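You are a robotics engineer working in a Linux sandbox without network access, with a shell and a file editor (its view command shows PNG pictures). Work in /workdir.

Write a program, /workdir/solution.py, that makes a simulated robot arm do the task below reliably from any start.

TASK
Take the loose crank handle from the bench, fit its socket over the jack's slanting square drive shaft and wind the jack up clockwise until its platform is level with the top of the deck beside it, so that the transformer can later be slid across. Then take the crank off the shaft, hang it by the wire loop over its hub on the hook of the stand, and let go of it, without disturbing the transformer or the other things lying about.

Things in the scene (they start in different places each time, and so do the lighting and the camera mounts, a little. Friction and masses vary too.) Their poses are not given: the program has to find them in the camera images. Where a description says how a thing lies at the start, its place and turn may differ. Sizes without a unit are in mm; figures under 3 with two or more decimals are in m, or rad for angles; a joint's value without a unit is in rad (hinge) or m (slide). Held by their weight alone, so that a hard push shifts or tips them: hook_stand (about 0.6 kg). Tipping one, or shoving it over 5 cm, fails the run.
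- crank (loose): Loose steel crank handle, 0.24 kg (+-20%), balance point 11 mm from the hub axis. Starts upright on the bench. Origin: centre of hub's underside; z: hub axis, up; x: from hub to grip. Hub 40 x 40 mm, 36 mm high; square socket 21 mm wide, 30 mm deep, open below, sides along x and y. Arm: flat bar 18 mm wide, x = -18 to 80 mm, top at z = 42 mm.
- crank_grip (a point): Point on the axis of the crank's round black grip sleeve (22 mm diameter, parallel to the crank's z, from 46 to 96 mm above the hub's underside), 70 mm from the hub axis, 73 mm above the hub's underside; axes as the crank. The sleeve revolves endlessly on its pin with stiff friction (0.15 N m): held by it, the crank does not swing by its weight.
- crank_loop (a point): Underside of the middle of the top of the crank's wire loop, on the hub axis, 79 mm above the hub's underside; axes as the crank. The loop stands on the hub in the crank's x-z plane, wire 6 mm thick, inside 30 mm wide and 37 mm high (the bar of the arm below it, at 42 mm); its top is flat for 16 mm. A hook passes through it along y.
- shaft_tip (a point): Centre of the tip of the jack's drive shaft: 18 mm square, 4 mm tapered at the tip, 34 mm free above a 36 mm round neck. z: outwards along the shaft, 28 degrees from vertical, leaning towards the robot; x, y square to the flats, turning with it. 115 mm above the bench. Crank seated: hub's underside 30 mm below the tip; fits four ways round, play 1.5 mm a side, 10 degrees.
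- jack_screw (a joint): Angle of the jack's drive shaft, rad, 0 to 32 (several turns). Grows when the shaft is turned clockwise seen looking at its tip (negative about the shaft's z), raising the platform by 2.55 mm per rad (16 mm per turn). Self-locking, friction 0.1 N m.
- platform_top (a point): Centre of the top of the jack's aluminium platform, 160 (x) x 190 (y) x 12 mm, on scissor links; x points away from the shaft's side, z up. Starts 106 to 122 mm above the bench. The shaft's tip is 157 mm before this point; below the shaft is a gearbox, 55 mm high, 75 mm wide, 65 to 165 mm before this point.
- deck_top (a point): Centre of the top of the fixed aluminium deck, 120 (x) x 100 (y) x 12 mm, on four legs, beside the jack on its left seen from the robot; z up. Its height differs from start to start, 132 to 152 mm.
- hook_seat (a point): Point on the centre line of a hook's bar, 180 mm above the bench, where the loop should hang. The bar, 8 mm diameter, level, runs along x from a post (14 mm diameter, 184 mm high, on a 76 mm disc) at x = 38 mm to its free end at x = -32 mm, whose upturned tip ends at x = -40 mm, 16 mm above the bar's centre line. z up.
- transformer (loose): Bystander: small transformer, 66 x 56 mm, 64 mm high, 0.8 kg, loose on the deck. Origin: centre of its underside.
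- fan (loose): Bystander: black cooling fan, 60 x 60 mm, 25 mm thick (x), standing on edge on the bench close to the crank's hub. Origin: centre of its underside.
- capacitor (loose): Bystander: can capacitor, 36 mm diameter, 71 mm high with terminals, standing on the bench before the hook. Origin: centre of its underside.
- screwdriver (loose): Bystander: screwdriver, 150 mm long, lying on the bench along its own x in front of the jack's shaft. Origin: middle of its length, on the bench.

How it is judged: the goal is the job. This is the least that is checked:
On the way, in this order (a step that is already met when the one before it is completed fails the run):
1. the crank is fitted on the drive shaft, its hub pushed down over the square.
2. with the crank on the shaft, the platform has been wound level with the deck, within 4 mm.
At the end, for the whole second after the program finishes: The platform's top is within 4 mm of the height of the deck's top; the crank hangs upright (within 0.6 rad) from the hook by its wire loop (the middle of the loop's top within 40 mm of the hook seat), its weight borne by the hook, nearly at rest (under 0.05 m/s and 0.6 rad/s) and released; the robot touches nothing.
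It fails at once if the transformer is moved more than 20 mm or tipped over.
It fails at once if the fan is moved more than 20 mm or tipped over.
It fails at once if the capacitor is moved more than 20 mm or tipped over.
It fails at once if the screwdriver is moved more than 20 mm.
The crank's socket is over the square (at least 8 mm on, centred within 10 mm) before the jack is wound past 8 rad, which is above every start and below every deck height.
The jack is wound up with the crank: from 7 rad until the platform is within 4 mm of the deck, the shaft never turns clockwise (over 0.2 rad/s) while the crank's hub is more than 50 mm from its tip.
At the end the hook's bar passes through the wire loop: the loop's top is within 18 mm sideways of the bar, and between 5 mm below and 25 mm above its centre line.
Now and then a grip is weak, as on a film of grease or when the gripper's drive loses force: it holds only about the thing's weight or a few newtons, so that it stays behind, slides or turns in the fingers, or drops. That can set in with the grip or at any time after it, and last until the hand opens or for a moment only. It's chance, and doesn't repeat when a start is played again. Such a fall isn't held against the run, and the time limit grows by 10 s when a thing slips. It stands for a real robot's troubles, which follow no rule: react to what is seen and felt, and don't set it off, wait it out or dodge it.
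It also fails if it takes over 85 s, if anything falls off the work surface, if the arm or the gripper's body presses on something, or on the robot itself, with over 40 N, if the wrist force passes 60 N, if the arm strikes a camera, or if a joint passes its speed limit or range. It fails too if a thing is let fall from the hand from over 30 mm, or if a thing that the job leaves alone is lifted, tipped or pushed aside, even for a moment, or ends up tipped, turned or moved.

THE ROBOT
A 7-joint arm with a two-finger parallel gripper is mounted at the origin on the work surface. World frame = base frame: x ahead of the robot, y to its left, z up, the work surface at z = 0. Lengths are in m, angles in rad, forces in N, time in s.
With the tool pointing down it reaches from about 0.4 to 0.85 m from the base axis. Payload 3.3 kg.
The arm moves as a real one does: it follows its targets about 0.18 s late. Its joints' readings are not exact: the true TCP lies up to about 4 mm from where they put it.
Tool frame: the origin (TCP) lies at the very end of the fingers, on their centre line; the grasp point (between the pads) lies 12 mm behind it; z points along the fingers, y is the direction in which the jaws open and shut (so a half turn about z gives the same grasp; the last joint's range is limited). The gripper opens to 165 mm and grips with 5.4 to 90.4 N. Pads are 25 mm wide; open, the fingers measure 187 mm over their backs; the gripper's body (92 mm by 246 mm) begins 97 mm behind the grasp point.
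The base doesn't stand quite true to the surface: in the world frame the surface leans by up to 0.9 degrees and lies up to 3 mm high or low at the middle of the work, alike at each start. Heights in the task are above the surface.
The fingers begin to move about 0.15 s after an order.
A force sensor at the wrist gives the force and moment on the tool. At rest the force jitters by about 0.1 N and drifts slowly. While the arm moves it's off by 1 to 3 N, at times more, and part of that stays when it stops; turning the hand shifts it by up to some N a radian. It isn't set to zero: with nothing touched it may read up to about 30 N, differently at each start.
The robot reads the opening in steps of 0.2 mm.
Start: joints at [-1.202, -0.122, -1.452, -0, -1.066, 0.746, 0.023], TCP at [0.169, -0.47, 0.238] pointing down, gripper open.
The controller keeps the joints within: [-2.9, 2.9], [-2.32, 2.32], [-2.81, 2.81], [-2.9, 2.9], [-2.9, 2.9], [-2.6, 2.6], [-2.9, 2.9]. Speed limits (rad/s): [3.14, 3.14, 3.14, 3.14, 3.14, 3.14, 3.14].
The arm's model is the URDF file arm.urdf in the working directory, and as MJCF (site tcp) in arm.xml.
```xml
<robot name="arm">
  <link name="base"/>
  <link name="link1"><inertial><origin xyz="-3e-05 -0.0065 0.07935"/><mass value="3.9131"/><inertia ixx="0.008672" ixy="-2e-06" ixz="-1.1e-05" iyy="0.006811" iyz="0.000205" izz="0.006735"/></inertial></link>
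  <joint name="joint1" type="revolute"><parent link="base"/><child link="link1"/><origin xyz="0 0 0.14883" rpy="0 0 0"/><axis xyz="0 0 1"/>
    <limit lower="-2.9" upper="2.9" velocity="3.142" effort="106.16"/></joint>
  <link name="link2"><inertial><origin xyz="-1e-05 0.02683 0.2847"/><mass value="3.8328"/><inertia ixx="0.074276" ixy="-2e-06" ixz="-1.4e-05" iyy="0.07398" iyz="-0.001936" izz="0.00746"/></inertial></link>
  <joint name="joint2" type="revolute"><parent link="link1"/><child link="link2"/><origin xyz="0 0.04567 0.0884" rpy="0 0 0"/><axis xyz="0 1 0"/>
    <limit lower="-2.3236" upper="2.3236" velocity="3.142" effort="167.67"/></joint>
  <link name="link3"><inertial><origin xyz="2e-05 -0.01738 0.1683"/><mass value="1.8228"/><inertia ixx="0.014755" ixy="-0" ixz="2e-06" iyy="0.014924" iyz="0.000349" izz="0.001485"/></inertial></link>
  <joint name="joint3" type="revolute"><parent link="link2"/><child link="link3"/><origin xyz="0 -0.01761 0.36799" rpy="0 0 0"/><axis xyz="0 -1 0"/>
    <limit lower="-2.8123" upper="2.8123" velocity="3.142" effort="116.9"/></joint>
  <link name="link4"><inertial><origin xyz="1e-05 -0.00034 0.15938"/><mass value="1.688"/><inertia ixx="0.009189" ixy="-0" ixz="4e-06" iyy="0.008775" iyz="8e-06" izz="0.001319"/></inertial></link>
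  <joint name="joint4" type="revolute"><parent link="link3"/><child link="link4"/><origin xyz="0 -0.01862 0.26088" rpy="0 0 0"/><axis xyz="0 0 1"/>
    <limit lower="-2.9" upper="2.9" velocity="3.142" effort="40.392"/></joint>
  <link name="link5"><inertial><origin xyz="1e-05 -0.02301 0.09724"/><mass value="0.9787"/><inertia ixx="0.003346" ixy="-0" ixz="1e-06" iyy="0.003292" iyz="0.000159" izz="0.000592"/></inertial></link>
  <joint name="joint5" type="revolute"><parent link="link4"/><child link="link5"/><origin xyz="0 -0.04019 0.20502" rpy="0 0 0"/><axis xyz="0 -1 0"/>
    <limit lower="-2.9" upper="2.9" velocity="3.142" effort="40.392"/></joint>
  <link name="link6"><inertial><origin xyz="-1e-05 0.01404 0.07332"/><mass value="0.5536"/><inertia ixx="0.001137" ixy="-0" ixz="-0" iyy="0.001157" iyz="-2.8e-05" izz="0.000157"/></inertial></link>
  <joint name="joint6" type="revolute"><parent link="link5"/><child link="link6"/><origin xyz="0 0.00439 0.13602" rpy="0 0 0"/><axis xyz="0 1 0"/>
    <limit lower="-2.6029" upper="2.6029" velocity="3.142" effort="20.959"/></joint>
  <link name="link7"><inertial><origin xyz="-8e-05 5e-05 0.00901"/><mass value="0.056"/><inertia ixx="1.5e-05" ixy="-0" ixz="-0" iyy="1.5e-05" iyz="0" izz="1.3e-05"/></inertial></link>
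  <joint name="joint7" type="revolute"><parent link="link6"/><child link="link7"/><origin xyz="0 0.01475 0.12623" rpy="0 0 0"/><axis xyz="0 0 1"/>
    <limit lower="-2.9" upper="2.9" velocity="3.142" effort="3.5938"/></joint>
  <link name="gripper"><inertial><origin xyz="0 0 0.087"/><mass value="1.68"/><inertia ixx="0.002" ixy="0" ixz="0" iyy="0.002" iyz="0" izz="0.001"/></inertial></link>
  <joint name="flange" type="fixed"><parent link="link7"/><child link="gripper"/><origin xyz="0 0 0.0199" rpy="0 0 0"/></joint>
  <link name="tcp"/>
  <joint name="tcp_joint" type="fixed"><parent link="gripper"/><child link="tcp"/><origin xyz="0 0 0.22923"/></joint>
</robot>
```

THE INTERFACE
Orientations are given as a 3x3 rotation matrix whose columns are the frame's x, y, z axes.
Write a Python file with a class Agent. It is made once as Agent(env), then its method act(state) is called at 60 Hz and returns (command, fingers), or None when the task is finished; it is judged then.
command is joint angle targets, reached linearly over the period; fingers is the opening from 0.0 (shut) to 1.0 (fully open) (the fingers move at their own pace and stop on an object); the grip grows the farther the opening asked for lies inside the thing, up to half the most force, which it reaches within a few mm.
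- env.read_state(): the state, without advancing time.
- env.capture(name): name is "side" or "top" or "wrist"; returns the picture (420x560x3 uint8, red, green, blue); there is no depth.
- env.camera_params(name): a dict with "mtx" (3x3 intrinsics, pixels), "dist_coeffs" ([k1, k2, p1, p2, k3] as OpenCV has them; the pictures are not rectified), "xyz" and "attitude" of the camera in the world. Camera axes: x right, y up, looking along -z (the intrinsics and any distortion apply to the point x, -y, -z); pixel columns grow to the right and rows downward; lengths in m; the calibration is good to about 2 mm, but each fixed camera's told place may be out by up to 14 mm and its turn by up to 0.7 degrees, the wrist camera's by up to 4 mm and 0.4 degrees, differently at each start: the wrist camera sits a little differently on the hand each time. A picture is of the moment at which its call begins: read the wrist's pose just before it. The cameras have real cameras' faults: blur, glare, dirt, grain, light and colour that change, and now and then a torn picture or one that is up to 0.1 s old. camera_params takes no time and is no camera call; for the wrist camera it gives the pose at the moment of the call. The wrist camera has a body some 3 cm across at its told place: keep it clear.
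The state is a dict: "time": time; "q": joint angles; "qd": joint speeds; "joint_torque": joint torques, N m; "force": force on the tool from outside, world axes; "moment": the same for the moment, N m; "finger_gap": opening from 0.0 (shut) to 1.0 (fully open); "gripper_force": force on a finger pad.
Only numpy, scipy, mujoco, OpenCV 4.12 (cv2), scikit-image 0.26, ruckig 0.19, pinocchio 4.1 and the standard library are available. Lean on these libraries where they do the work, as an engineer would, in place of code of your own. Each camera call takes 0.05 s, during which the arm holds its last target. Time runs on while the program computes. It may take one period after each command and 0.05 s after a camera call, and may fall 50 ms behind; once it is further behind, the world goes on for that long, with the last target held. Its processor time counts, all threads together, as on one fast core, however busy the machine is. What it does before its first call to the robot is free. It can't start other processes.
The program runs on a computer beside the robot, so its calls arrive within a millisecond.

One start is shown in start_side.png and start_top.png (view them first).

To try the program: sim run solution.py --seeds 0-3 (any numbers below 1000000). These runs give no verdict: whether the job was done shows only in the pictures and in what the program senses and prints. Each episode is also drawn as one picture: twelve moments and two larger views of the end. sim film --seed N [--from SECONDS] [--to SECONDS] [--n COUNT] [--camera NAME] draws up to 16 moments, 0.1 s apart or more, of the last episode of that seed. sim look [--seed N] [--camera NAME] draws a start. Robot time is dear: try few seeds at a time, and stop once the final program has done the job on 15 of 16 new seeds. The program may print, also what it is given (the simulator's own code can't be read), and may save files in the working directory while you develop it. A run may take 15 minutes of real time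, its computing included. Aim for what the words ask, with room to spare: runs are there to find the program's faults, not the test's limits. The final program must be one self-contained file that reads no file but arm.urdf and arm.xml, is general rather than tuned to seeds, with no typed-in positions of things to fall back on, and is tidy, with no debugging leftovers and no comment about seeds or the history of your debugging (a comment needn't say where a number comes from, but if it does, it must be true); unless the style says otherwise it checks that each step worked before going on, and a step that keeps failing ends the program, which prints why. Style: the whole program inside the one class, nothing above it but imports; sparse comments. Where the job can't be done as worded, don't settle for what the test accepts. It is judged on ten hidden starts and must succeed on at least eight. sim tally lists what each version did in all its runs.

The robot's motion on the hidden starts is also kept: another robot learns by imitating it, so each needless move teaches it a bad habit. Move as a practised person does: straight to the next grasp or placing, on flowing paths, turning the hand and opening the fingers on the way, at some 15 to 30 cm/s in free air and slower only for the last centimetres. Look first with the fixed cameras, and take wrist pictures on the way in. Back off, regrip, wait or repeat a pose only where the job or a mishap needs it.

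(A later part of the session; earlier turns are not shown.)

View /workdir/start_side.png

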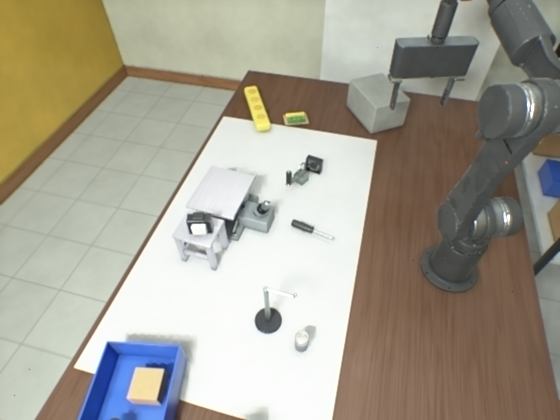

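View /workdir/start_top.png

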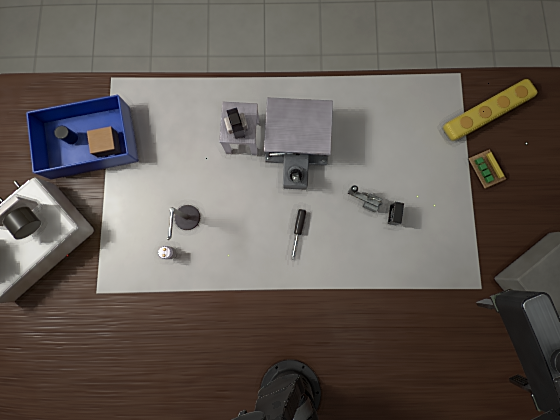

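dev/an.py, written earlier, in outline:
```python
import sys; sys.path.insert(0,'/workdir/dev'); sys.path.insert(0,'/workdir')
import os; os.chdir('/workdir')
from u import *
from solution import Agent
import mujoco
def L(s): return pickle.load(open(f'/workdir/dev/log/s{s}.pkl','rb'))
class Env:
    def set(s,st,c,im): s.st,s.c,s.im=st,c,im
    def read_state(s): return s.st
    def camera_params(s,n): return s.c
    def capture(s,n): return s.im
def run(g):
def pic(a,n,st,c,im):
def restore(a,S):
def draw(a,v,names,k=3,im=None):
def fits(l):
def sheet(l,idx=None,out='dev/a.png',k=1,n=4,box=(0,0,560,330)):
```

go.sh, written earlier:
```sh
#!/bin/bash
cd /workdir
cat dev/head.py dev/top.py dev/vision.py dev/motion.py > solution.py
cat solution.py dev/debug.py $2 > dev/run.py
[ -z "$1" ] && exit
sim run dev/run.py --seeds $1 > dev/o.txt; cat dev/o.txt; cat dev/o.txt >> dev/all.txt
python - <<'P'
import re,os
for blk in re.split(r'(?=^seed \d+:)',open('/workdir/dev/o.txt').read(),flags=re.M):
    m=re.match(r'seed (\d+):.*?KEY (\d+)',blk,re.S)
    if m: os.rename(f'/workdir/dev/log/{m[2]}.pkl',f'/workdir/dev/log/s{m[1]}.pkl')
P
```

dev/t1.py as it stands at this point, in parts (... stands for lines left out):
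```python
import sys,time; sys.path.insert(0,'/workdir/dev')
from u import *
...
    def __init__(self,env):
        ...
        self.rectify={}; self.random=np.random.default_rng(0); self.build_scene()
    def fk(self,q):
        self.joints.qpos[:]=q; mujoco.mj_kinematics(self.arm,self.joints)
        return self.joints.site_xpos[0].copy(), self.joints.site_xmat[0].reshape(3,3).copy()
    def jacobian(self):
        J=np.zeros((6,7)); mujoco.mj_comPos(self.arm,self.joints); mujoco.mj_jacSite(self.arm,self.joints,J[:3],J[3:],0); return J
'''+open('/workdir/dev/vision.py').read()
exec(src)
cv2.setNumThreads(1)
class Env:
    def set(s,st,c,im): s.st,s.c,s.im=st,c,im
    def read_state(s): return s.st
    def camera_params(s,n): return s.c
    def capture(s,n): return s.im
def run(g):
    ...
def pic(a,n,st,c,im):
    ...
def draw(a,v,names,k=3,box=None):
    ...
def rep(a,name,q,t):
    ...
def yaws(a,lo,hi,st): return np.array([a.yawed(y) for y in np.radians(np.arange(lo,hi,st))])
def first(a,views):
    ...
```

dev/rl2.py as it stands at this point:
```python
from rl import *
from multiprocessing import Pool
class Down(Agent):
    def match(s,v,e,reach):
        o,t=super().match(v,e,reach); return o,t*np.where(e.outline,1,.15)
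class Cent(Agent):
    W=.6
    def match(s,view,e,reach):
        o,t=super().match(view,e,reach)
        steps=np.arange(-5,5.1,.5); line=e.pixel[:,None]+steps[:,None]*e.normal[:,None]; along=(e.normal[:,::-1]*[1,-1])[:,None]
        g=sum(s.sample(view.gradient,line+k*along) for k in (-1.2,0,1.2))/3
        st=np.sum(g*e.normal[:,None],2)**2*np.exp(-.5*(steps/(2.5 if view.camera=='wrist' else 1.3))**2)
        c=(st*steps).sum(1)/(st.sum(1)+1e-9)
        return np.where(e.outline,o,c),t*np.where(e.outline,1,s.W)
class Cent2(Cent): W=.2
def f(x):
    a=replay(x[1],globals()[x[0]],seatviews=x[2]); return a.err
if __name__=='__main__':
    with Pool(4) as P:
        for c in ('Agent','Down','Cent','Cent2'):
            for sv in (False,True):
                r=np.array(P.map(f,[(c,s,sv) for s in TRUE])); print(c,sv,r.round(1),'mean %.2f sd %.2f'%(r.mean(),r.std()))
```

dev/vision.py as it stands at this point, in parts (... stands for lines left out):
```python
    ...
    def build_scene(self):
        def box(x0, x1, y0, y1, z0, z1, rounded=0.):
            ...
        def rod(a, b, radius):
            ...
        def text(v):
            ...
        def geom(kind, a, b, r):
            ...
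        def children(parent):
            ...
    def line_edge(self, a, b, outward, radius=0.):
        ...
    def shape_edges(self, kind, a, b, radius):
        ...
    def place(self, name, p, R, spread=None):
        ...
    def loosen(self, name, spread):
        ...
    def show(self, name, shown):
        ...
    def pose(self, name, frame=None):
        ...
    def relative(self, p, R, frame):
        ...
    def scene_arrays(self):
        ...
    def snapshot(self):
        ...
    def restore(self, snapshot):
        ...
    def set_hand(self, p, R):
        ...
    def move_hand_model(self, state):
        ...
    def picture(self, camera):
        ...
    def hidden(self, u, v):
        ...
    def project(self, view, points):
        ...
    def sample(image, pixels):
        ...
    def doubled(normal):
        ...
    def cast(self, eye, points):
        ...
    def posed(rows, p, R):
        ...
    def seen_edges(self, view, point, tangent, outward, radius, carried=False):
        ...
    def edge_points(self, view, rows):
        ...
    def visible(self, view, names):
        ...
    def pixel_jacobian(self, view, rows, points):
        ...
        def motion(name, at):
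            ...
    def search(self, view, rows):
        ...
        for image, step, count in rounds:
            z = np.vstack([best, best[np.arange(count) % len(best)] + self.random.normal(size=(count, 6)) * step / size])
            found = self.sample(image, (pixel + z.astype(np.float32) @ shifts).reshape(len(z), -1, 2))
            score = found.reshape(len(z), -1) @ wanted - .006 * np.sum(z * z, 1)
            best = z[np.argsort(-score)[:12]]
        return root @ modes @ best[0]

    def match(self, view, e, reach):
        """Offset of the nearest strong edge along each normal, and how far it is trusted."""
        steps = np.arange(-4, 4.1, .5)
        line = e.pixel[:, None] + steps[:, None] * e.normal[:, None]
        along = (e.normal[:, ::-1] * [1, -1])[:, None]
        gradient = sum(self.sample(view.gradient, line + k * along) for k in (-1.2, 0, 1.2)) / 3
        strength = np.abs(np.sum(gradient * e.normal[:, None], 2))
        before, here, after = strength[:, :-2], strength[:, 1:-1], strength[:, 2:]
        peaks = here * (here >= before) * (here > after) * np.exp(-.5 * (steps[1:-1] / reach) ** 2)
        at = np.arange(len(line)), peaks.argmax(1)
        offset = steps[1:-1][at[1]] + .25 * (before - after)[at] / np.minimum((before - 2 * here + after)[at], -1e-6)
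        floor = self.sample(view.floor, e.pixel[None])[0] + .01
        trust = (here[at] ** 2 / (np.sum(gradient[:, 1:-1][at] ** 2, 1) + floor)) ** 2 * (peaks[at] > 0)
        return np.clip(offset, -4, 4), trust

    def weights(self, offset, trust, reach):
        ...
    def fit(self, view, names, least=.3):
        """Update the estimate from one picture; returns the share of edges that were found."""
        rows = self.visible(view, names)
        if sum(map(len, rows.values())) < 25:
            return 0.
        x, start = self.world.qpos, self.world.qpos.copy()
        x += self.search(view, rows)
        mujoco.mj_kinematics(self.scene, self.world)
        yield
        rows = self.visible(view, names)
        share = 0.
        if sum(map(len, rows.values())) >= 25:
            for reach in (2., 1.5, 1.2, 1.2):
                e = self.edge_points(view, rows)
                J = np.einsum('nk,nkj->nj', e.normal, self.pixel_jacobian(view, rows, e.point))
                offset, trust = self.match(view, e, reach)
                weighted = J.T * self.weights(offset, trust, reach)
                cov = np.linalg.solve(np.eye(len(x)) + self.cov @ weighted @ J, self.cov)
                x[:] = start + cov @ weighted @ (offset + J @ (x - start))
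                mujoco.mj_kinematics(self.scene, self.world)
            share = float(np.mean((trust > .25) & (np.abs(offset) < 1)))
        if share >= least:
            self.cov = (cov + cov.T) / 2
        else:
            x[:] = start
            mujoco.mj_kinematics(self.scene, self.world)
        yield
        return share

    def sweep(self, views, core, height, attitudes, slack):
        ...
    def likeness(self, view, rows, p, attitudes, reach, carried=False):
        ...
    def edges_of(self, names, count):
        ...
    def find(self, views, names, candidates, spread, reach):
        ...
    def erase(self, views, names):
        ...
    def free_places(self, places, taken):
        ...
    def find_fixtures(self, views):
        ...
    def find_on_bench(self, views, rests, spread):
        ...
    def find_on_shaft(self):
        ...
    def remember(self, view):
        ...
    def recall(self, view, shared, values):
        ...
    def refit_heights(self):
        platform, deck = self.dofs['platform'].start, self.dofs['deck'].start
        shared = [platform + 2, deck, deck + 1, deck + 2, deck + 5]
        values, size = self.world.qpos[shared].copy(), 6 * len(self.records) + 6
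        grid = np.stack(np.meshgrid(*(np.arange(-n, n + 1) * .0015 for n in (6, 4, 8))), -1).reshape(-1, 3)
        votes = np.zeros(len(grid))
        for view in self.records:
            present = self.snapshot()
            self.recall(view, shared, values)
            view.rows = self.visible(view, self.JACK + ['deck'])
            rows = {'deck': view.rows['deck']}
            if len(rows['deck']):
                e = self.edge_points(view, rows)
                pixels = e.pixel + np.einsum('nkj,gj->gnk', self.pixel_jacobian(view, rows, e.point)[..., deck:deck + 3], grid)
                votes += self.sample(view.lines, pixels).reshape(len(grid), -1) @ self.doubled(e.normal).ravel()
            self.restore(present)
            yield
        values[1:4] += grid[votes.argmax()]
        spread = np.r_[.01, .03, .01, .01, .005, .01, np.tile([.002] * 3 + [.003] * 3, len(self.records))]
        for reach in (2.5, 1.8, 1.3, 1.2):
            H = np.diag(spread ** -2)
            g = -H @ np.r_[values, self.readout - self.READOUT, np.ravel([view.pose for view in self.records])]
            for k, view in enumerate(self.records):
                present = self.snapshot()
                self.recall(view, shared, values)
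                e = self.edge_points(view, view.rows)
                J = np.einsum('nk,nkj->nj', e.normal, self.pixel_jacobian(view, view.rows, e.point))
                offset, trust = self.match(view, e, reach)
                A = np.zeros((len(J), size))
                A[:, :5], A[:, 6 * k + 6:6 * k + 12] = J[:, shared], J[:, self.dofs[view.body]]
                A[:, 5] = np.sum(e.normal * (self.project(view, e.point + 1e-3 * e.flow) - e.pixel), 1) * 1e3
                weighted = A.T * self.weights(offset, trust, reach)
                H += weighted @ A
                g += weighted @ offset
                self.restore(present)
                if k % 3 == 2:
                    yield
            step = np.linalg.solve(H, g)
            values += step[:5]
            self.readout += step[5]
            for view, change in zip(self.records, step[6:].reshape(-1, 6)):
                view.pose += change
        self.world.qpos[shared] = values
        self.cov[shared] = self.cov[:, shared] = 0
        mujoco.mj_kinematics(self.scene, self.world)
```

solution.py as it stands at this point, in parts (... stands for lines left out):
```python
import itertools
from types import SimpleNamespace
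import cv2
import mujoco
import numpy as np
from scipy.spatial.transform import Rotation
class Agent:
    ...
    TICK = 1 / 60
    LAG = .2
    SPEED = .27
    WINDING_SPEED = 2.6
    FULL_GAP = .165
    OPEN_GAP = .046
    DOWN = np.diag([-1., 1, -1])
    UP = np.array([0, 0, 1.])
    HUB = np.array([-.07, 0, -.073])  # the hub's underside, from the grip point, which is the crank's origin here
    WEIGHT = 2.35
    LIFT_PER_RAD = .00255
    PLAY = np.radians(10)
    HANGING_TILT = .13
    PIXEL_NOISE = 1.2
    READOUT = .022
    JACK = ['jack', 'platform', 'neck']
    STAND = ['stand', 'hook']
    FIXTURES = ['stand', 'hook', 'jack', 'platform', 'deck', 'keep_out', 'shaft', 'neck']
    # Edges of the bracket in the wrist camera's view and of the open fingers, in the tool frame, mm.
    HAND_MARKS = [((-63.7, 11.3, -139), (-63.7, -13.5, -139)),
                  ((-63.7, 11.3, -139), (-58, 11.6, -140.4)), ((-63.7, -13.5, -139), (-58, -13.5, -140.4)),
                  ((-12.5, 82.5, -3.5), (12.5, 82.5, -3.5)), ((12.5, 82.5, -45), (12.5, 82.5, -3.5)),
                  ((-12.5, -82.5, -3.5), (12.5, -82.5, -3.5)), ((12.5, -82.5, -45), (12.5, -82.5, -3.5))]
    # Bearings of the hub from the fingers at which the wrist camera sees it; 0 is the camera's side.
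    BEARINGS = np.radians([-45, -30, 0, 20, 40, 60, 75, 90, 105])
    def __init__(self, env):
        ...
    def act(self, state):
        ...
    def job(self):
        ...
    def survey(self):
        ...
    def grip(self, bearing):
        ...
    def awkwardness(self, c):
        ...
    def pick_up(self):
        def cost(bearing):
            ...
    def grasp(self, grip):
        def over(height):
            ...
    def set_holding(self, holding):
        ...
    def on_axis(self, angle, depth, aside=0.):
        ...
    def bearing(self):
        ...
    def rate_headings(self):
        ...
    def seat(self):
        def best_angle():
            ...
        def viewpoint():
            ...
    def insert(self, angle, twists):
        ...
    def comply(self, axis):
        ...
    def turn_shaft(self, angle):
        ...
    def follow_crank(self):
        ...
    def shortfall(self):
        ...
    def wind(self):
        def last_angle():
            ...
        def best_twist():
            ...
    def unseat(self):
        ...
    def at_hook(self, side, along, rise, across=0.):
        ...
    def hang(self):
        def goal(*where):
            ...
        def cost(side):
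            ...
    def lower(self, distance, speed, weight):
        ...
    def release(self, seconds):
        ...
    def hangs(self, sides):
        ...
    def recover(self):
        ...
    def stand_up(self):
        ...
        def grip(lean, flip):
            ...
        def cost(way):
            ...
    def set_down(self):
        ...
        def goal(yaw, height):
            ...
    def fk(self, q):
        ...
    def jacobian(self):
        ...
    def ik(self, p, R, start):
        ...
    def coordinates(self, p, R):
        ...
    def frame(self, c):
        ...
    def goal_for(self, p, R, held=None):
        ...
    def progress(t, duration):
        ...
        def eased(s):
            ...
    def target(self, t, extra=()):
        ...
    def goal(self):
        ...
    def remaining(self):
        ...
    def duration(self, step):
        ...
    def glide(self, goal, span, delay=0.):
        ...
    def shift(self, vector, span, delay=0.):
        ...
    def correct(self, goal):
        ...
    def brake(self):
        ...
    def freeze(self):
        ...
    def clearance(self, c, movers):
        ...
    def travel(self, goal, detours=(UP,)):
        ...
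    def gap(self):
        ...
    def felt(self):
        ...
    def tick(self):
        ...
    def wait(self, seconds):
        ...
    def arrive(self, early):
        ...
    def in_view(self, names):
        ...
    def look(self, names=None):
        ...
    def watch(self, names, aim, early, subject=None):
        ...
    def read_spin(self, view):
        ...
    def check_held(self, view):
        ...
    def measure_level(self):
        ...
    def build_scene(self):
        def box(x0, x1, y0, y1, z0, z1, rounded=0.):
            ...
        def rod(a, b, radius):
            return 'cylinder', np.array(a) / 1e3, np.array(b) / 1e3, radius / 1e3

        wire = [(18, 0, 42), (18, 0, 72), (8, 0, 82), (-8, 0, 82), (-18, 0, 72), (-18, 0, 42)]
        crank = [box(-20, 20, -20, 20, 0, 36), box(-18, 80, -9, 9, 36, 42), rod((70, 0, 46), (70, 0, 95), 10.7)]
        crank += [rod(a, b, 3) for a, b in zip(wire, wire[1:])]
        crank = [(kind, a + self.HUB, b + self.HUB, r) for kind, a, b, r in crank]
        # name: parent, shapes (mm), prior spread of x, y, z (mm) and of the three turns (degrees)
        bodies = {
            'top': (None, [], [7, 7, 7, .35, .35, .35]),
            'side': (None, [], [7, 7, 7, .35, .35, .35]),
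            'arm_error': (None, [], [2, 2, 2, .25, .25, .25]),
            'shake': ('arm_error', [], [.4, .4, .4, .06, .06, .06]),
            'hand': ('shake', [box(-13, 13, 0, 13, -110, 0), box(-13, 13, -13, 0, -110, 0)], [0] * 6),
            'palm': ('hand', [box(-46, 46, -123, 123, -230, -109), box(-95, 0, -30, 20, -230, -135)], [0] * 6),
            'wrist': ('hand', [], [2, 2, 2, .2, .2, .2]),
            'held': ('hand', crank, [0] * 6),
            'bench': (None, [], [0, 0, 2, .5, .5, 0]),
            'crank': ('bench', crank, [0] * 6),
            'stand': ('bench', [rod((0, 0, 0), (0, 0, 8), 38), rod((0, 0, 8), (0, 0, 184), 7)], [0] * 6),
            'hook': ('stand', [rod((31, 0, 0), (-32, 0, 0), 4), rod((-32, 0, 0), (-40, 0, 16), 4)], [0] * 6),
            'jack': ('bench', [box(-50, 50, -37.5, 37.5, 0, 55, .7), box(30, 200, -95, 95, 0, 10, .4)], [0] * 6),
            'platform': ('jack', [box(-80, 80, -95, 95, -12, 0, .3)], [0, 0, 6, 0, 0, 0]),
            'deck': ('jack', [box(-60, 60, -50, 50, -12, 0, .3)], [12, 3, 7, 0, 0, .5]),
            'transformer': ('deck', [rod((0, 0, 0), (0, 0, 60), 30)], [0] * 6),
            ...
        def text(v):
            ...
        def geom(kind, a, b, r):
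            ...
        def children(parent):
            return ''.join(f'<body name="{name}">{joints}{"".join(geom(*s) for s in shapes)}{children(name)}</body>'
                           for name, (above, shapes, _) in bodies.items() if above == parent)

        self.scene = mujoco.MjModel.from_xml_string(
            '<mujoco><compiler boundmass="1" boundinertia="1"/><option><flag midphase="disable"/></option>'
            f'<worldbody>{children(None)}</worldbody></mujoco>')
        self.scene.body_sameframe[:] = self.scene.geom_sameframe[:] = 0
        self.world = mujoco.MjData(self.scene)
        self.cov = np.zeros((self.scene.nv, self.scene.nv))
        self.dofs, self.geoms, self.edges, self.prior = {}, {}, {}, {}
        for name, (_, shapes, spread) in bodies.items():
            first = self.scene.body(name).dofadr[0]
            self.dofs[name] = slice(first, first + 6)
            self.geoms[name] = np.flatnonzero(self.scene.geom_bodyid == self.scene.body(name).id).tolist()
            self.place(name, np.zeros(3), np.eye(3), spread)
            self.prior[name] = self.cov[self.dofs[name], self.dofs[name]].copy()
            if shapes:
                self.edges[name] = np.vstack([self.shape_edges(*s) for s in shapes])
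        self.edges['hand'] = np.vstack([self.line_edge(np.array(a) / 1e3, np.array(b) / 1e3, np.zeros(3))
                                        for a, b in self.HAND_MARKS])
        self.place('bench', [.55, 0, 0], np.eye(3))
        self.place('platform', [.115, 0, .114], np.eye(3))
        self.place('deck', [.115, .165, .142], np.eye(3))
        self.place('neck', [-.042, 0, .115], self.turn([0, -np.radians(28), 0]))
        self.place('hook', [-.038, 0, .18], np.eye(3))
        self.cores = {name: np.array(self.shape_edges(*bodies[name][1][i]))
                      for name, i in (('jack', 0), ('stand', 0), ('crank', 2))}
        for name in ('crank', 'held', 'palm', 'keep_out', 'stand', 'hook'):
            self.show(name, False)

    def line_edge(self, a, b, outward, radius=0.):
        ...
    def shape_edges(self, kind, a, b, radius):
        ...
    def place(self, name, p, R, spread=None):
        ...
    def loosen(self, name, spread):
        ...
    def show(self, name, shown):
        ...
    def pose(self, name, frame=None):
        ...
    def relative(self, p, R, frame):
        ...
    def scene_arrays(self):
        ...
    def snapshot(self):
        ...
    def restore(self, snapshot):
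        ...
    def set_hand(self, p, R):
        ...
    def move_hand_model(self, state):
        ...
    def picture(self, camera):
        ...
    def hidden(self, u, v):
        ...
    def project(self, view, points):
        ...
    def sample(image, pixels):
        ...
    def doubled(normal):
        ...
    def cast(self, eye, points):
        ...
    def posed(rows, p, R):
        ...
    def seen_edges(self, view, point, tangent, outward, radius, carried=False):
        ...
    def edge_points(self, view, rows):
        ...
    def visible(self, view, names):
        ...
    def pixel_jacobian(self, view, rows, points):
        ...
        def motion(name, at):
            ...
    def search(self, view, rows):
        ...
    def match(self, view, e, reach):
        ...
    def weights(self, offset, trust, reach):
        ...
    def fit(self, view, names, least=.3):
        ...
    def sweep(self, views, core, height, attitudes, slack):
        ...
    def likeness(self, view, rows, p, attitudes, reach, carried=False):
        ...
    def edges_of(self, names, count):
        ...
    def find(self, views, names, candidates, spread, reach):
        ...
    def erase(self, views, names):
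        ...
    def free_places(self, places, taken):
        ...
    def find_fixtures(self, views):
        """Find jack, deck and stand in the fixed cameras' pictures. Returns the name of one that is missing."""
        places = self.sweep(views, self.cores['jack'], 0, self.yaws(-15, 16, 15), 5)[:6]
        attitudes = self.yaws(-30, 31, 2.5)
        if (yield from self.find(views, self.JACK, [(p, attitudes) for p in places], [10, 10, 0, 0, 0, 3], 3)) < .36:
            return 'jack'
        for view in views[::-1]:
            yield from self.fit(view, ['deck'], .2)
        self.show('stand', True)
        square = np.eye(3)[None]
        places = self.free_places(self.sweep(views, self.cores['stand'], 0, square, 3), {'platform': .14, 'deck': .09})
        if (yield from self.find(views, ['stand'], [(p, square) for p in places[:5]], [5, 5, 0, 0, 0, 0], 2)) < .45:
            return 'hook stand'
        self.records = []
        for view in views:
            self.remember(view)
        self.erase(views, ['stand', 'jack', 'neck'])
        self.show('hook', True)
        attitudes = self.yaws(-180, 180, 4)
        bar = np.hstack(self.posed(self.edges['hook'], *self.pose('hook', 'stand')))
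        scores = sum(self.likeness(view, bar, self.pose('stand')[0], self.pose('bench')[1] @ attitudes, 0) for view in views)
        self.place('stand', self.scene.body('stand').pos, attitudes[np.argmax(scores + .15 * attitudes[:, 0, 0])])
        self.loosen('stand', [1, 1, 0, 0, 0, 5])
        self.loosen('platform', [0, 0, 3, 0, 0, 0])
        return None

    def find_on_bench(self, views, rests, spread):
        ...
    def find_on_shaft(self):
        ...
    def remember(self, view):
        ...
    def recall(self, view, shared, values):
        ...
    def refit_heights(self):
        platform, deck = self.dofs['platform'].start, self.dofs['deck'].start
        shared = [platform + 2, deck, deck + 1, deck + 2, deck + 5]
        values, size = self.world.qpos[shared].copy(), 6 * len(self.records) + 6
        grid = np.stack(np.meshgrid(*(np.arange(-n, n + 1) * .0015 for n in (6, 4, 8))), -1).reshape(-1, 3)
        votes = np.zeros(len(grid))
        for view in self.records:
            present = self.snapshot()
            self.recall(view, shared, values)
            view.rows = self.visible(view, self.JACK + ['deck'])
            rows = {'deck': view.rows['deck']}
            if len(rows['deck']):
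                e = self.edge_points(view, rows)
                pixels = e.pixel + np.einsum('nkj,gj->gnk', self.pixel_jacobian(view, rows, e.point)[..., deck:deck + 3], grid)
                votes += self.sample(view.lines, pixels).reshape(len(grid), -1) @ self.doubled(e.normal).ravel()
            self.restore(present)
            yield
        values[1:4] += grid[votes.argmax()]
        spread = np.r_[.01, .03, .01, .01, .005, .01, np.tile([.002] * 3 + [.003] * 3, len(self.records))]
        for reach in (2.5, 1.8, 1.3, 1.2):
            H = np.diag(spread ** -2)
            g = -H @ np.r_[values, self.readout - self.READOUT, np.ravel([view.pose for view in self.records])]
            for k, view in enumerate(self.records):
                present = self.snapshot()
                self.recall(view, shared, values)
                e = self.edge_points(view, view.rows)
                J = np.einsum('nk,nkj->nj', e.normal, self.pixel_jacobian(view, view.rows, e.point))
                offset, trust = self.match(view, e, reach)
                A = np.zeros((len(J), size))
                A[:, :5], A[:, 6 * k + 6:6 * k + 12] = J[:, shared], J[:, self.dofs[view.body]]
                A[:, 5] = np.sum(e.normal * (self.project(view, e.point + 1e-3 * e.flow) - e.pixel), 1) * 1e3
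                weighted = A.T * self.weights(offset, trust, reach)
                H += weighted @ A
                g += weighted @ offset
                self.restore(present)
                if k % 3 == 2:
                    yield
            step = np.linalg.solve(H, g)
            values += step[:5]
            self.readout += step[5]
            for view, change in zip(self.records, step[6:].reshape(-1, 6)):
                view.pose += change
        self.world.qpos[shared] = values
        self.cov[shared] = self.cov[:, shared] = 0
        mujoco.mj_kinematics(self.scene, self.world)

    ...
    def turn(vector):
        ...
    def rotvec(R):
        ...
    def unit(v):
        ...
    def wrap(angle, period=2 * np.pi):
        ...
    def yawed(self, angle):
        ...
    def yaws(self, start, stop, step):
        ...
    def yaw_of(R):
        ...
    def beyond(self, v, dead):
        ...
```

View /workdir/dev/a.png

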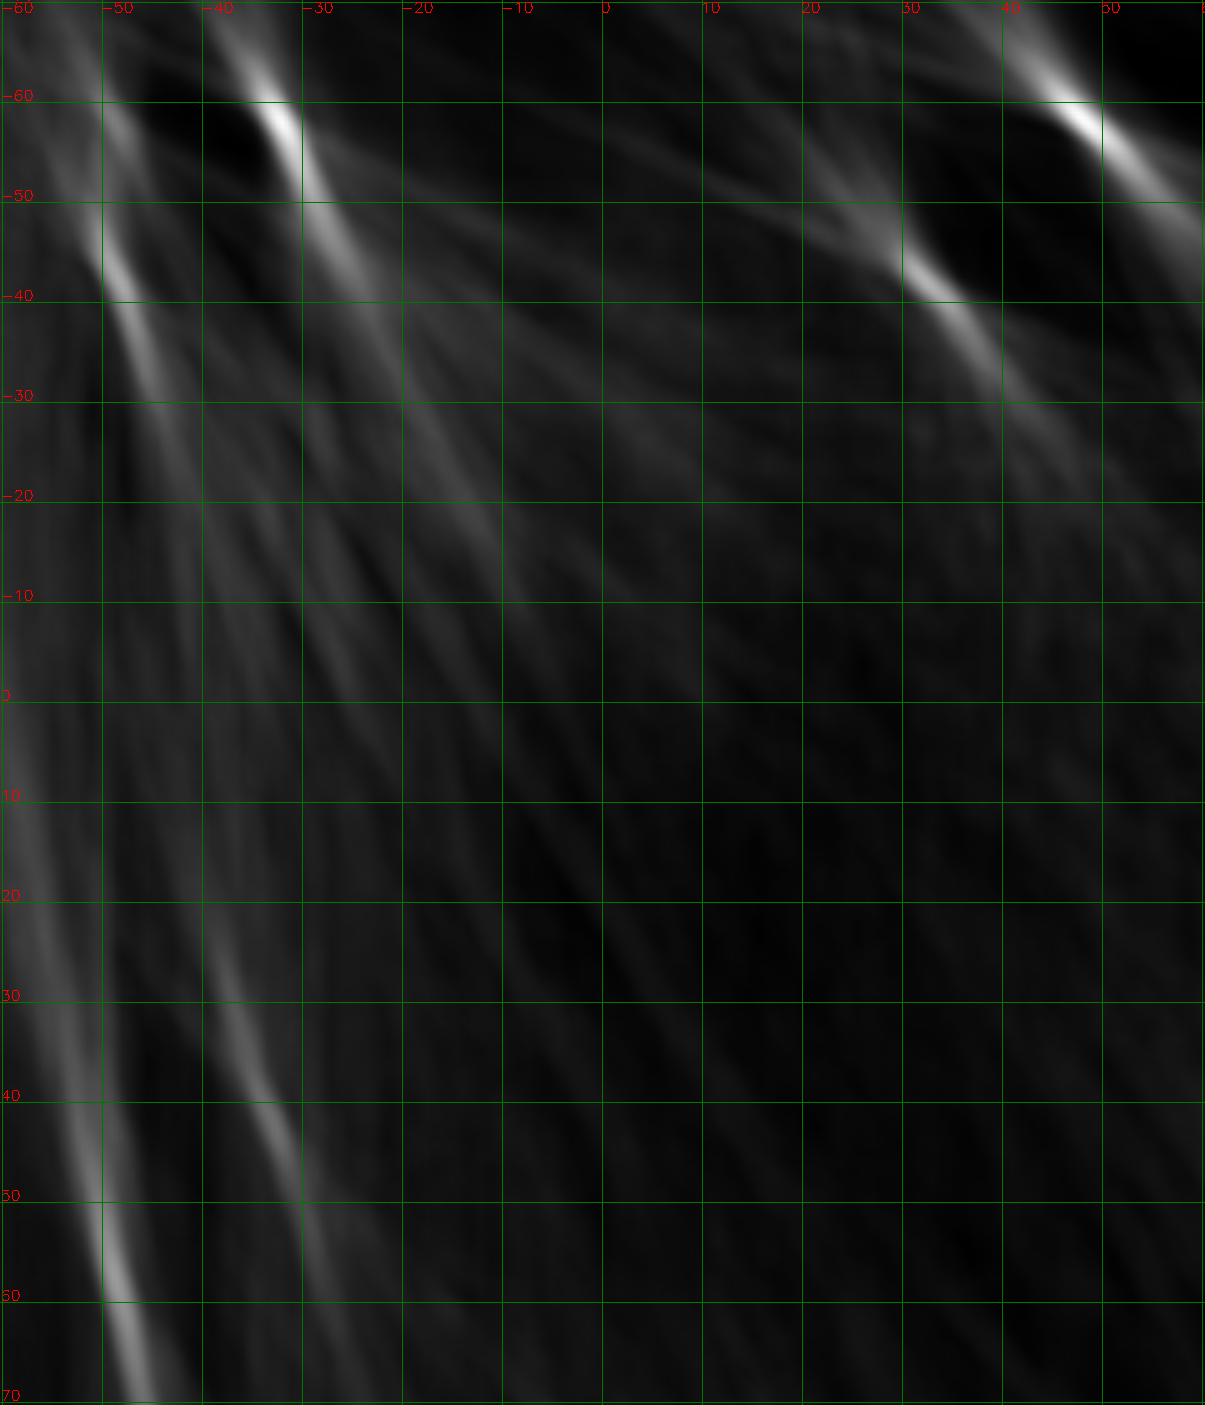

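```bash
cd /workdir && cp solution.py dev/old2.py && python - <<'E'
s=open('dev/vision.py').read()
def rep(a,b):
    global s
    assert a in s,a
    s=s.replace(a,b)
rep("""            'deck': ('jack', [box(-60, 60, -50, 50, -12, 0, .3)], [12, 3, 7, 0, 0, .5]),
""","""            'legs': ('jack', [box(x - 8.5, x + 8.5, y - 8.5, y + 8.5, 0, 125) for x in (-50, 50) for y in (-40, 40)],
                     [12, 4, 0, 0, 0, .3]),
            'deck': ('legs', [box(-60, 60, -50, 50, -12, 0, .3)], [0, 0, 7, 0, 0, 0]),
""")
rep("        self.place('deck', [.115, .165, .142], np.eye(3))\n","        self.place('legs', [.115, .167, 0], np.eye(3))\n        self.place('deck', [0, 0, .142], np.eye(3))\n")
rep("        self.edges['hand'] = ","        self.edges['legs'] = self.edges['legs'][self.edges['legs'][:, 2] < .115]\n        self.edges['hand'] = ")
rep("self.fit(view, ['deck'], .2)","self.fit(view, self.DECK, .2)")
rep("""        platform, deck = self.dofs['platform'].start, self.dofs['deck'].start
        shared = [platform + 2, deck, deck + 1, deck + 2, deck + 5]
""","""        platform, legs, deck = (self.dofs[name].start for name in ('platform', 'legs', 'deck'))
        shared = [platform + 2, legs, legs + 1, deck + 2, legs + 5]
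""")
rep("self.JACK + ['deck']","self.JACK + self.DECK")
rep("""            rows = {'deck': view.rows['deck']}
            if len(rows['deck']):""","""            rows = {name: view.rows[name][::2] for name in self.DECK}
            if sum(map(len, rows.values())):""")
rep("[..., deck:deck + 3]","[..., shared[1:4]]")
open('dev/vision.py','w').write(s)
s=open('dev/top.py').read()
rep("    STAND = ","    DECK = ['legs', 'deck']\n    STAND = ")
rep("'deck', 'keep_out'","'legs', 'deck', 'keep_out'")
open('dev/top.py','w').write(s)
E
dev/go.sh
cat > dev/rl.py <<'E'
from an import *
import old2
from multiprocessing import Pool
TRUE={1:1.4,2:-1.2,3:-1.1,6:-4.6,7:.1,8:-.3,9:-.1,10:1.1,11:-.1,12:-3.4}
def L2(s): return pickle.load(open(f'/workdir/dev/log2/s{s}.pkl','rb'))
OLD=old2.Agent(None)
def get(S,name,what,a):
    o=OLD if len(S[0])==OLD.scene.nv else a
    return {'q':S[0][o.dofs[name]],'p':S[1][o.scene.body(name).id],'r':S[2][o.scene.body(name).id]}[what]
def replay(s,cls=Agent,seatviews=False,loader=L2,truth=TRUE):
    """re-run the whole perception chain on the logged pictures"""
    l=loader(s); a=cls(Env()); P=l['pics']
    a.blind=np.array([167,194]); a.lens=pic(a,*P[0]); a.blind=None; a.env.set(*P[0][1:]); a.lens=a.picture('wrist'); run(a.fit(a.lens,['hand'],.45))
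    p,R=a.pose('hand'); a.blind=a.project(a.lens,p+R@a.HAND_MARKS[0][0]/1e3).astype(int)
    k=1 if P[1][0]=='side' else 2
    views=[pic(a,*P[i]) for i in(k,k+1)]
    for v in views: v.i=0
    run(a.find_fixtures(views)); run(a.find_on_bench(views,[np.eye(3)],[4,4,.5,.3,.3,4])); a.hist=[a.pose('deck','platform')[0][2]*1e3]; h0=a.scene.body('platform').pos[2]
    for f in l['fits']:
        if P[f['pic']][0]!='wrist' or f['phase'] not in('pick_up/grasp','seat','wind') or f['names'][0] not in('crank','jack'): continue
        v=pic(a,*P[f['pic']]); v.i=f['pic']
        if f['names'][0]=='jack':
            S=f['before'][0]; a.show('crank',0); a.show('held',1); a.scene.body('held').pos[:]=get(S,'held','p',a); a.scene.body('held').quat[:]=get(S,'held','r',a); a.world.qpos[a.dofs['held']]=get(S,'held','q',a)
            a.scene.body('platform').pos[:]=get(S,'platform','p',a); mujoco.mj_kinematics(a.scene,a.world)
        sh=run(a.fit(v,f['names']))
        if f['names'][0]=='jack' and sh>.35 and (f['phase']=='wind' or seatviews and a.in_view(['legs'])>.2):
            a.remember(v)
            if f['phase']=='wind':
                run(a.refit_heights()); a.hist.append(1e3*(a.shortfall()+a.scene.body('platform').pos[2]-h0))
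    a.scene.body('platform').pos[:]=get(l['final'],'platform','p',a); mujoco.mj_kinematics(a.scene,a.world)
    a.err=a.shortfall()*1e3-truth[s]; a.hist=np.array(a.hist)-a.hist[-1]+a.err
    return a
def show(a,out):
    T=[]; sh=[a.dofs['platform'].start+2,a.dofs['legs'].start,a.dofs['legs'].start+1,a.dofs['deck'].start+2,a.dofs['legs'].start+5]; val=a.world.qpos[sh].copy()
    for v in a.records:
        a.recall(v,sh,val); k=3 if v.camera=='wrist' else 7; im=draw(a,v,a.JACK+a.DECK,k)
        c=a.project(v,a.pose('deck')[0]*.55+.45*a.pose('platform')[0]-[.03,0,0.04])*k; T.append(cv2.getRectSubPix(im,(660,560),tuple(np.maximum(c,(330,280)))))
    cv2.imwrite(out,grid(T,3))
E
sed -i "s/for sv in (False,True):/for sv in (False,True):/; s/return a.err/return a.err,a.hist[min(3,len(a.hist)-1)],a.hist[0]/; s/print(c,sv,r.round(1),'mean %.2f sd %.2f'%(r.mean(),r.std()))/print(c,sv,r[:,0].round(1),'mean',r.mean(0).round(2),'sd',r.std(0).round(2))/" dev/rl2.py
OPENBLAS_NUM_THREADS=1 python dev/rl2.py
```

```text
Agent False [ 0.3 -0.9  0.3  1.9 -1.7 -0.5 -1.5 -0.  -0.4  0.8] mean [-0.17 -0.3   1.36] sd [1.03 1.43 2.63]
Agent True [ 0.  -0.3  0.7  1.1 -1.8 -0.9  0.5  0.1 -0.7  0.6] mean [-0.09 -0.36  1.36] sd [0.83 1.09 2.63]
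Down False [ 1.3 -0.8  0.1  1.2 -1.7 -0.6 -0.4 -0.6 -1.1  0. ] mean [-0.25 -0.43  1.69] sd [0.89 1.07 3.74]
Down True [ 1.4 -1.3  0.2  0.5 -1.7 -0.9 -0.6 -0.7 -1.2 -0.5] mean [-0.49 -0.64  1.69] sd [0.88 1.11 3.74]
Cent False [ 1.2 -0.9  0.1 -0.  -1.6 -0.5 -0.9 -0.4 -0.9 -0.1] mean [-0.4  -0.63  1.1 ] sd [0.74 1.   2.82]
Cent True [-0.3 -1.5  0.4 -0.3 -1.8 -0.8 -1.3 -0.6 -1.1 -0.2] mean [-0.75 -1.01  1.1 ] sd [0.65 0.96 2.82]
Cent2 False [ 1.  -0.7 -0.  -0.  -1.8 -0.6 -0.4 -0.5 -1.1  0. ] mean [-0.42 -0.43  1.65] sd [0.72 1.17 3.66]
Cent2 True [ 0.5 -1.1  0.2 -0.3 -2.  -0.9 -0.6 -0.6 -1.3 -0.1] mean [-0.63 -0.77  1.65] sd [0.69 0.99 3.66]
```

```bash
cd /workdir && python - <<'E'
s=open('dev/vision.py').read()
def rep(a,b):
    global s
    assert a in s,a
    s=s.replace(a,b)
rep("def match(self, view, e, reach):","def match(self, view, e, reach, bevels=False):")
rep("        return np.clip(offset, -4, 4), trust\n","""        if bevels:
            # A bevelled crease may show as a bright line with an edge on either side; its middle is taken.
            mass = strength ** 2 * np.exp(-.5 * (steps / (2.5 if view.camera == 'wrist' else 1.3)) ** 2)
            offset = np.where(e.outline, offset, mass @ steps / (mass.sum(1) + 1e-9))
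            trust = trust * np.where(e.outline, 1, .5)
        return np.clip(offset, -5, 5), trust
""")
rep("np.arange(-4, 4.1, .5)","np.arange(-5, 5.1, .5)")
rep("                offset, trust = self.match(view, e, reach)\n                A =","                offset, trust = self.match(view, e, reach, True)\n                A =")
open('dev/vision.py','w').write(s)
E
dev/go.sh; cat > dev/res.py <<'E'
from rl import *
def f(s):
    a=replay(s); res={}
    sh=[a.dofs['platform'].start+2,a.dofs['legs'].start,a.dofs['legs'].start+1,a.dofs['deck'].start+2,a.dofs['legs'].start+5]; val=a.world.qpos[sh].copy()
    for v in a.records[2:]:
        a.recall(v,sh,val); e=a.edge_points(v,v.rows); off,tr=a.match(v,e,2,True); i=0
        for n,r in v.rows.items():
            for row in r:
                if tr[i]>.2 and n!='neck': res.setdefault((n,tuple(row[3:6].round()+0.),tuple((row[:3]*(np.abs(row[3:6])<.01)*1e3).round()+0.),bool(e.outline[i])),[]).append(off[i])
                i+=1
    return a.err,res,a.readout
with Pool(4) as P: O=P.map(f,TRUE)
print(np.round([o[0] for o in O],1),np.round([o[2] for o in O],3)); R={}
for o in O:
    for k in o[1]: R.setdefault(k,[]).extend(o[1][k])
for k in sorted(R,key=str):
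    if len(R[k])>90: print(k[0],np.array(k[1]),np.array(k[2]),k[3],len(R[k]),np.percentile(R[k],[25,50,75]).round(2))
for s in (3,6,7,9):
    l=L2(s); t=[t for t,p in l['notes'] if 'lower' in p][0]; print(s); ticks(l,t-.2,t+1.3,8)
    a=Agent(Env())
    for f_ in l['fits']:
        if f_['phase'].endswith('hang') and f_['names']==['crank'] or 'hangs' in f_['phase']:
            o=OLD; restore(o,f_['after']); p,Rr=o.pose('crank','hook'); print(round(f_['share'],2),((p+Rr@(o.HUB+[0,0,.079]))*1e3).round(1),np.degrees(Rr[2]).round(1))
E
OPENBLAS_NUM_THREADS=1 python dev/res.py
```

```text
[ 0.4 -0.9  0.3 -0.  -1.6 -0.6 -0.8 -0.4 -0.8 -0.2] [0.025 0.02  0.033 0.022 0.033 0.022 0.031 0.031 0.025 0.017]
deck [0. 0. 1.] [-60. -50.   0.] False 144 [-0.19  0.04  0.39]
deck [0. 0. 1.] [-60.  50.   0.] True 97 [-0.14  0.3   0.7 ]
deck [0. 0. 1.] [ 60. -50.   0.] True 128 [-0.37 -0.03  0.26]
deck [0. 1. 0.] [-60.   0. -12.] True 464 [-0.65  0.25  0.73]
deck [0. 1. 0.] [-60.   0.   0.] False 564 [-0.4  -0.13  0.39]
deck [0. 1. 0.] [60.  0.  0.] True 146 [-0.19  0.1   0.3 ]
deck [1. 0. 0.] [  0. -50. -12.] True 563 [-0.57 -0.    0.56]
deck [1. 0. 0.] [  0. -50.   0.] False 469 [-0.63 -0.16  0.31]
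deck [1. 0. 0.] [  0. -50.   0.] True 142 [-0.4   0.18  1.27]
deck [1. 0. 0.] [ 0. 50.  0.] True 123 [-0.2   0.    0.22]
jack [0. 0. 1.] [ 30. -95.   0.] True 144 [-0.85 -0.19  0.1 ]
jack [0. 0. 1.] [49. 37.  0.] True 161 [-1.24 -0.63  0.03]
jack [0. 1. 0.] [-49.   0.   1.] True 147 [-0.12  0.28  0.66]
jack [0. 1. 0.] [30.  0.  0.] True 218 [-0.4   0.07  0.58]
jack [0. 1. 0.] [30.  0. 10.] False 194 [-0.33  0.88  1.6 ]
jack [0. 1. 0.] [49.  0. 54.] True 465 [-0.98 -0.18  1.01]
jack [1. 0. 0.] [  0. -37.  54.] True 351 [-0.7  -0.18  0.39]
jack [1. 0. 0.] [  0. -95.  10.] True 178 [1.34 2.47 3.32]
jack [1. 0. 0.] [ 0. 37. 54.] False 127 [-0.28  0.68  1.09]
jack [1. 0. 0.] [ 0. 37. 54.] True 114 [-0.64 -0.14  0.72]
jack [1. 0. 0.] [ 0. 95.  0.] True 204 [-0.59 -0.02  0.68]
jack [1. 0. 0.] [ 0. 95. 10.] True 243 [-0.29  0.4   1.51]
legs [0. 0. 1.] [-42. -48.   0.] True 412 [-0.8  -0.44 -0.19]
legs [0. 0. 1.] [-42.  32.   0.] True 462 [-1.59 -1.22 -0.92]
legs [0. 0. 1.] [-58. -32.   0.] True 484 [-0.7  -0.41 -0.19]
legs [0. 0. 1.] [-58. -48.   0.] False 233 [-0.2   0.05  0.25]
legs [0. 0. 1.] [-58. -48.   0.] True 185 [-0.11  0.2   1.2 ]
legs [0. 0. 1.] [-58.  32.   0.] False 148 [0.28 0.92 2.27]
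legs [0. 0. 1.] [-58.  48.   0.] True 575 [-0.36 -0.16  0.04]
legs [0. 0. 1.] [ 42. -32.   0.] True 248 [-1.36 -1.03 -0.73]
legs [0. 0. 1.] [ 42. -48.   0.] False 128 [0.29 1.2  2.62]
legs [0. 0. 1.] [ 42. -48.   0.] True 153 [0.41 1.16 2.45]
legs [0. 0. 1.] [ 58. -48.   0.] True 367 [-0.58 -0.3   0.03]
legs [0. 1. 0.] [-58.   0.   0.] True 438 [-0.55 -0.13  0.2 ]
legs [0. 1. 0.] [42.  0.  0.] True 153 [-1.18 -0.82 -0.43]
legs [1. 0. 0.] [  0. -48.   0.] True 276 [-0.64 -0.31  0.16]
legs [1. 0. 0.] [ 0. 32.  0.] True 262 [-1.23 -0.58  0.59]
platform [0. 0. 1.] [-80. -95.   0.] True 149 [-0.84 -0.27  0.04]
platform [0. 0. 1.] [-80.  95.   0.] True 166 [-0.73  0.05  0.73]
platform [0. 1. 0.] [-80.   0. -12.] True 568 [-0.52 -0.09  0.28]
platform [0. 1. 0.] [-80.   0.   0.] False 587 [-0.43  0.03  0.51]
platform [0. 1. 0.] [80.  0.  0.] True 531 [-0.2   0.02  0.26]
platform [1. 0. 0.] [  0. -95.   0.] True 594 [-0.24 -0.01  0.2 ]
platform [1. 0. 0.] [  0.  95. -12.] True 210 [-0.87 -0.22  0.17]
platform [1. 0. 0.] [ 0. 95.  0.] True 655 [-0.71 -0.24  0.42]
3
20.27 hang [415.5 343.8 166.4] F [-0.5  1.1  0.7] M [0.61 0.15 0.02] gap 21.1 grip 45
20.41 hang [415.6 340.2 160.6] F [-0.6 -0.3 -0.4] M [ 0.44  0.1  -0.01] gap 21.1 grip 45
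20.54 ng/lower [416.  338.4 158.1] F [0.2 0.3 0.6] M [ 0.42  0.09 -0.  ] gap 21.1 grip 45
20.68 ng/lower [416.2 338.  156.8] F [-0.   0.3  0.6] M [0.44 0.07 0.01] gap 21.1 grip 45
20.81 ng/lower [416.2 337.8 154.9] F [-0.1  0.3  0.4] M [ 0.46  0.08 -0.01] gap 21.1 grip 45
20.94 /release [416.2 337.6 153.5] F [0.5 0.1 4.3] M [-0.06 -0.06  0.02] gap 21.1 grip 45
21.07 /release [416.3 337.6 153.7] F [0.1 0.4 3.9] M [ 0.09 -0.02 -0.01] gap 21.1 grip 45
21.21 /release [416.3 337.6 153.6] F [0.3 0.6 3. ] M [0.22 0.02 0.  ] gap 22.3 grip 0
21.34 /release [416.2 337.7 153.6] F [0.2 0.5 3. ] M [ 0.2  -0.01  0.01] gap 24.4 grip 0
21.48 /release [416.2 337.7 153.6] F [0.1 0.6 3.3] M [ 0.18  0.01 -0.  ] gap 26.7 grip 0
21.61 /release [416.2 337.7 153.6] F [0.1 0.5 3.1] M [0.22 0.01 0.01] gap 28.9 grip 0
21.74 hang [416.1 337.6 153.6] F [0.2 0.5 3.3] M [ 0.2   0.01 -0.  ] gap 43.4 grip 0
0.75 [-0.6 -4.8  4.9] [-3.8  0.  57.2]
0.72 [-0.4 -4.6  6.3] [-3.8  0.1 57.2]
6
23.60 hang [ 437.4 -348.9  167.5] F [ 1.  -0.3  1.7] M [-0.17 -0.01 -0.35] gap 21.1 grip 45
23.73 hang [ 436.8 -348.1  160.8] F [ 0.  -0.4  0.2] M [-0.15  0.04 -0.32] gap 21.1 grip 45
23.87 ng/lower [ 436.3 -347.6  156.6] F [-0.   0.3  0.1] M [-0.14  0.02 -0.33] gap 21.1 grip 45
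24.00 ng/lower [ 436.3 -347.6  154.6] F [ 0.6  0.  -0.2] M [-0.16  0.02 -0.33] gap 21.1 grip 45
24.13 ng/lower [ 436.2 -347.6  152.5] F [ 0.6 -0.3  0.2] M [-0.16  0.01 -0.33] gap 21.1 grip 45
24.27 ng/lower [ 436.2 -347.6  150.3] F [ 0.3 -0.3  0. ] M [-0.16  0.01 -0.32] gap 21.1 grip 45
24.40 ng/lower [ 436.1 -347.6  148.1] F [ 0.6 -0.2  0.4] M [-0.16  0.02 -0.32] gap 21.1 grip 45
24.53 ng/lower [ 436.1 -347.6  146. ] F [ 0.2 -0.3  0.2] M [-0.15  0.02 -0.32] gap 21.1 grip 45
24.67 /release [ 435.8 -347.3  144.5] F [0.1 0.7 4.1] M [ 0.37  0.17 -0.32] gap 21.1 grip 45
24.80 /release [ 435.9 -347.3  144.5] F [-0.1  0.   4.9] M [ 0.35  0.19 -0.34] gap 21.1 grip 45
24.93 /release [ 435.9 -347.4  144.4] F [ 0.5 -0.2  2.7] M [ 0.07  0.12 -0.33] gap 22.3 grip 0
25.07 /release [ 436.  -347.5  144.4] F [ 0.3 -0.1  2.7] M [ 0.06  0.07 -0.32] gap 24.4 grip 0
0.76 [-0.2  3.3  2.4] [-5.8 -0.1 57. ]
0.73 [-0.   3.4  2.4] [-5.7 -0.2 57. ]
7
20.73 hang [ 473.1 -392.1  164.8] F [-0.8 -0.7  1.3] M [-0.77 -0.01 -0.04] gap 21.1 grip 45
20.87 hang [ 473.3 -390.9  158.7] F [-0.4 -0.1  0.8] M [-0.76  0.03 -0.01] gap 21.1 grip 45
21.00 ng/lower [ 473.2 -389.9  154.7] F [ 0.2  0.  -0.1] M [-0.76  0.03 -0.02] gap 21.1 grip 45
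21.13 ng/lower [ 473.3 -389.8  152.7] F [ 0.2 -0.2  0.1] M [-0.77  0.02 -0.01] gap 21.1 grip 45
21.27 ng/lower [ 473.5 -389.8  150.8] F [ 0.1 -0.8  1.4] M [-0.73  0.04  0.  ] gap 21.1 grip 45
21.40 /release [ 473.3 -390.5  149.2] F [ 0.6 -0.9  2.2] M [-0.64 -0.04 -0.03] gap 21.1 grip 45
21.53 /release [ 473.  -390.9  149.4] F [ 0.8 -0.7  1.5] M [-0.76 -0.12 -0.11] gap 21.1 grip 45
21.67 /release [ 473.3 -390.5  149.7] F [ 0.5 -0.4  1.9] M [-0.56 -0.05 -0.04] gap 22.5 grip 0
21.80 /release [ 473.9 -389.7  149.8] F [ 0.4 -0.7  1.9] M [-0.55 -0.02 -0.02] gap 24.8 grip 0
21.93 /release [ 474.9 -388.5  149.9] F [ 0.4 -0.   1.8] M [-0.52 -0.03 -0.04] gap 27.1 grip 0
22.07 /release [ 474.7 -388.4  149.9] F [ 0.3 -0.5  2. ] M [-0.5  -0.03 -0.02] gap 29.4 grip 0
22.20 hang [ 474.7 -388.2  149.9] F [ 0.3 -0.1  2. ] M [-0.5  -0.03 -0.01] gap 44.2 grip 0
0.73 [-0.5  1.8  4.5] [-7.8  0.8 56.8]
0.67 [-0.8  1.7  4.1] [-8.   0.8 56.7]
9
19.43 hang [436.5 282.4 166.4] F [1.3 0.2 0.6] M [ 0.55 -0.14 -0.08] gap 21.1 grip 45
19.56 hang [434.4 280.9 160.4] F [ 0.4 -0.3 -0.6] M [ 0.5  -0.08 -0.09] gap 21.1 grip 45
19.69 ng/lower [434.2 279.  157.5] F [0.7 0.4 0.3] M [ 0.52 -0.07 -0.11] gap 21.1 grip 45
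19.82 ng/lower [434.5 278.3 156.2] F [1.  0.8 0.7] M [ 0.53 -0.09 -0.09] gap 21.1 grip 45
19.96 ng/lower [434.7 277.9 154.3] F [0.5 0.3 0.5] M [ 0.52 -0.08 -0.1 ] gap 21.1 grip 45
20.09 /release [434.7 277.5 152.6] F [0.7 0.5 3.2] M [ 0.18  0.01 -0.1 ] gap 21.1 grip 45
20.23 /release [434.9 277.4 152.5] F [0.8 0.6 4.2] M [ 0.23 -0.   -0.1 ] gap 21.1 grip 45
20.36 /release [434.9 277.4 152.5] F [0.7 0.5 2.8] M [ 0.25 -0.05 -0.09] gap 21.9 grip 1
20.49 /release [434.9 277.4 152.5] F [0.9 0.5 2.7] M [ 0.32 -0.03 -0.09] gap 24.0 grip 0
20.62 /release [434.9 277.4 152.5] F [0.9 0.5 2.7] M [ 0.3  -0.04 -0.1 ] gap 26.3 grip 0
20.76 /release [434.8 277.3 152.5] F [0.7 0.4 2.8] M [ 0.3  -0.05 -0.08] gap 28.5 grip 0
20.89 hang [434.7 277.2 152.5] F [0.7 0.5 2.8] M [ 0.29 -0.04 -0.09] gap 40.7 grip 0
0.69 [-0.3 -4.3  6.1] [-4.7 -0.1 57.1]
0.67 [-0.2 -3.9  7.6] [-4.7  0.  57.1]
```

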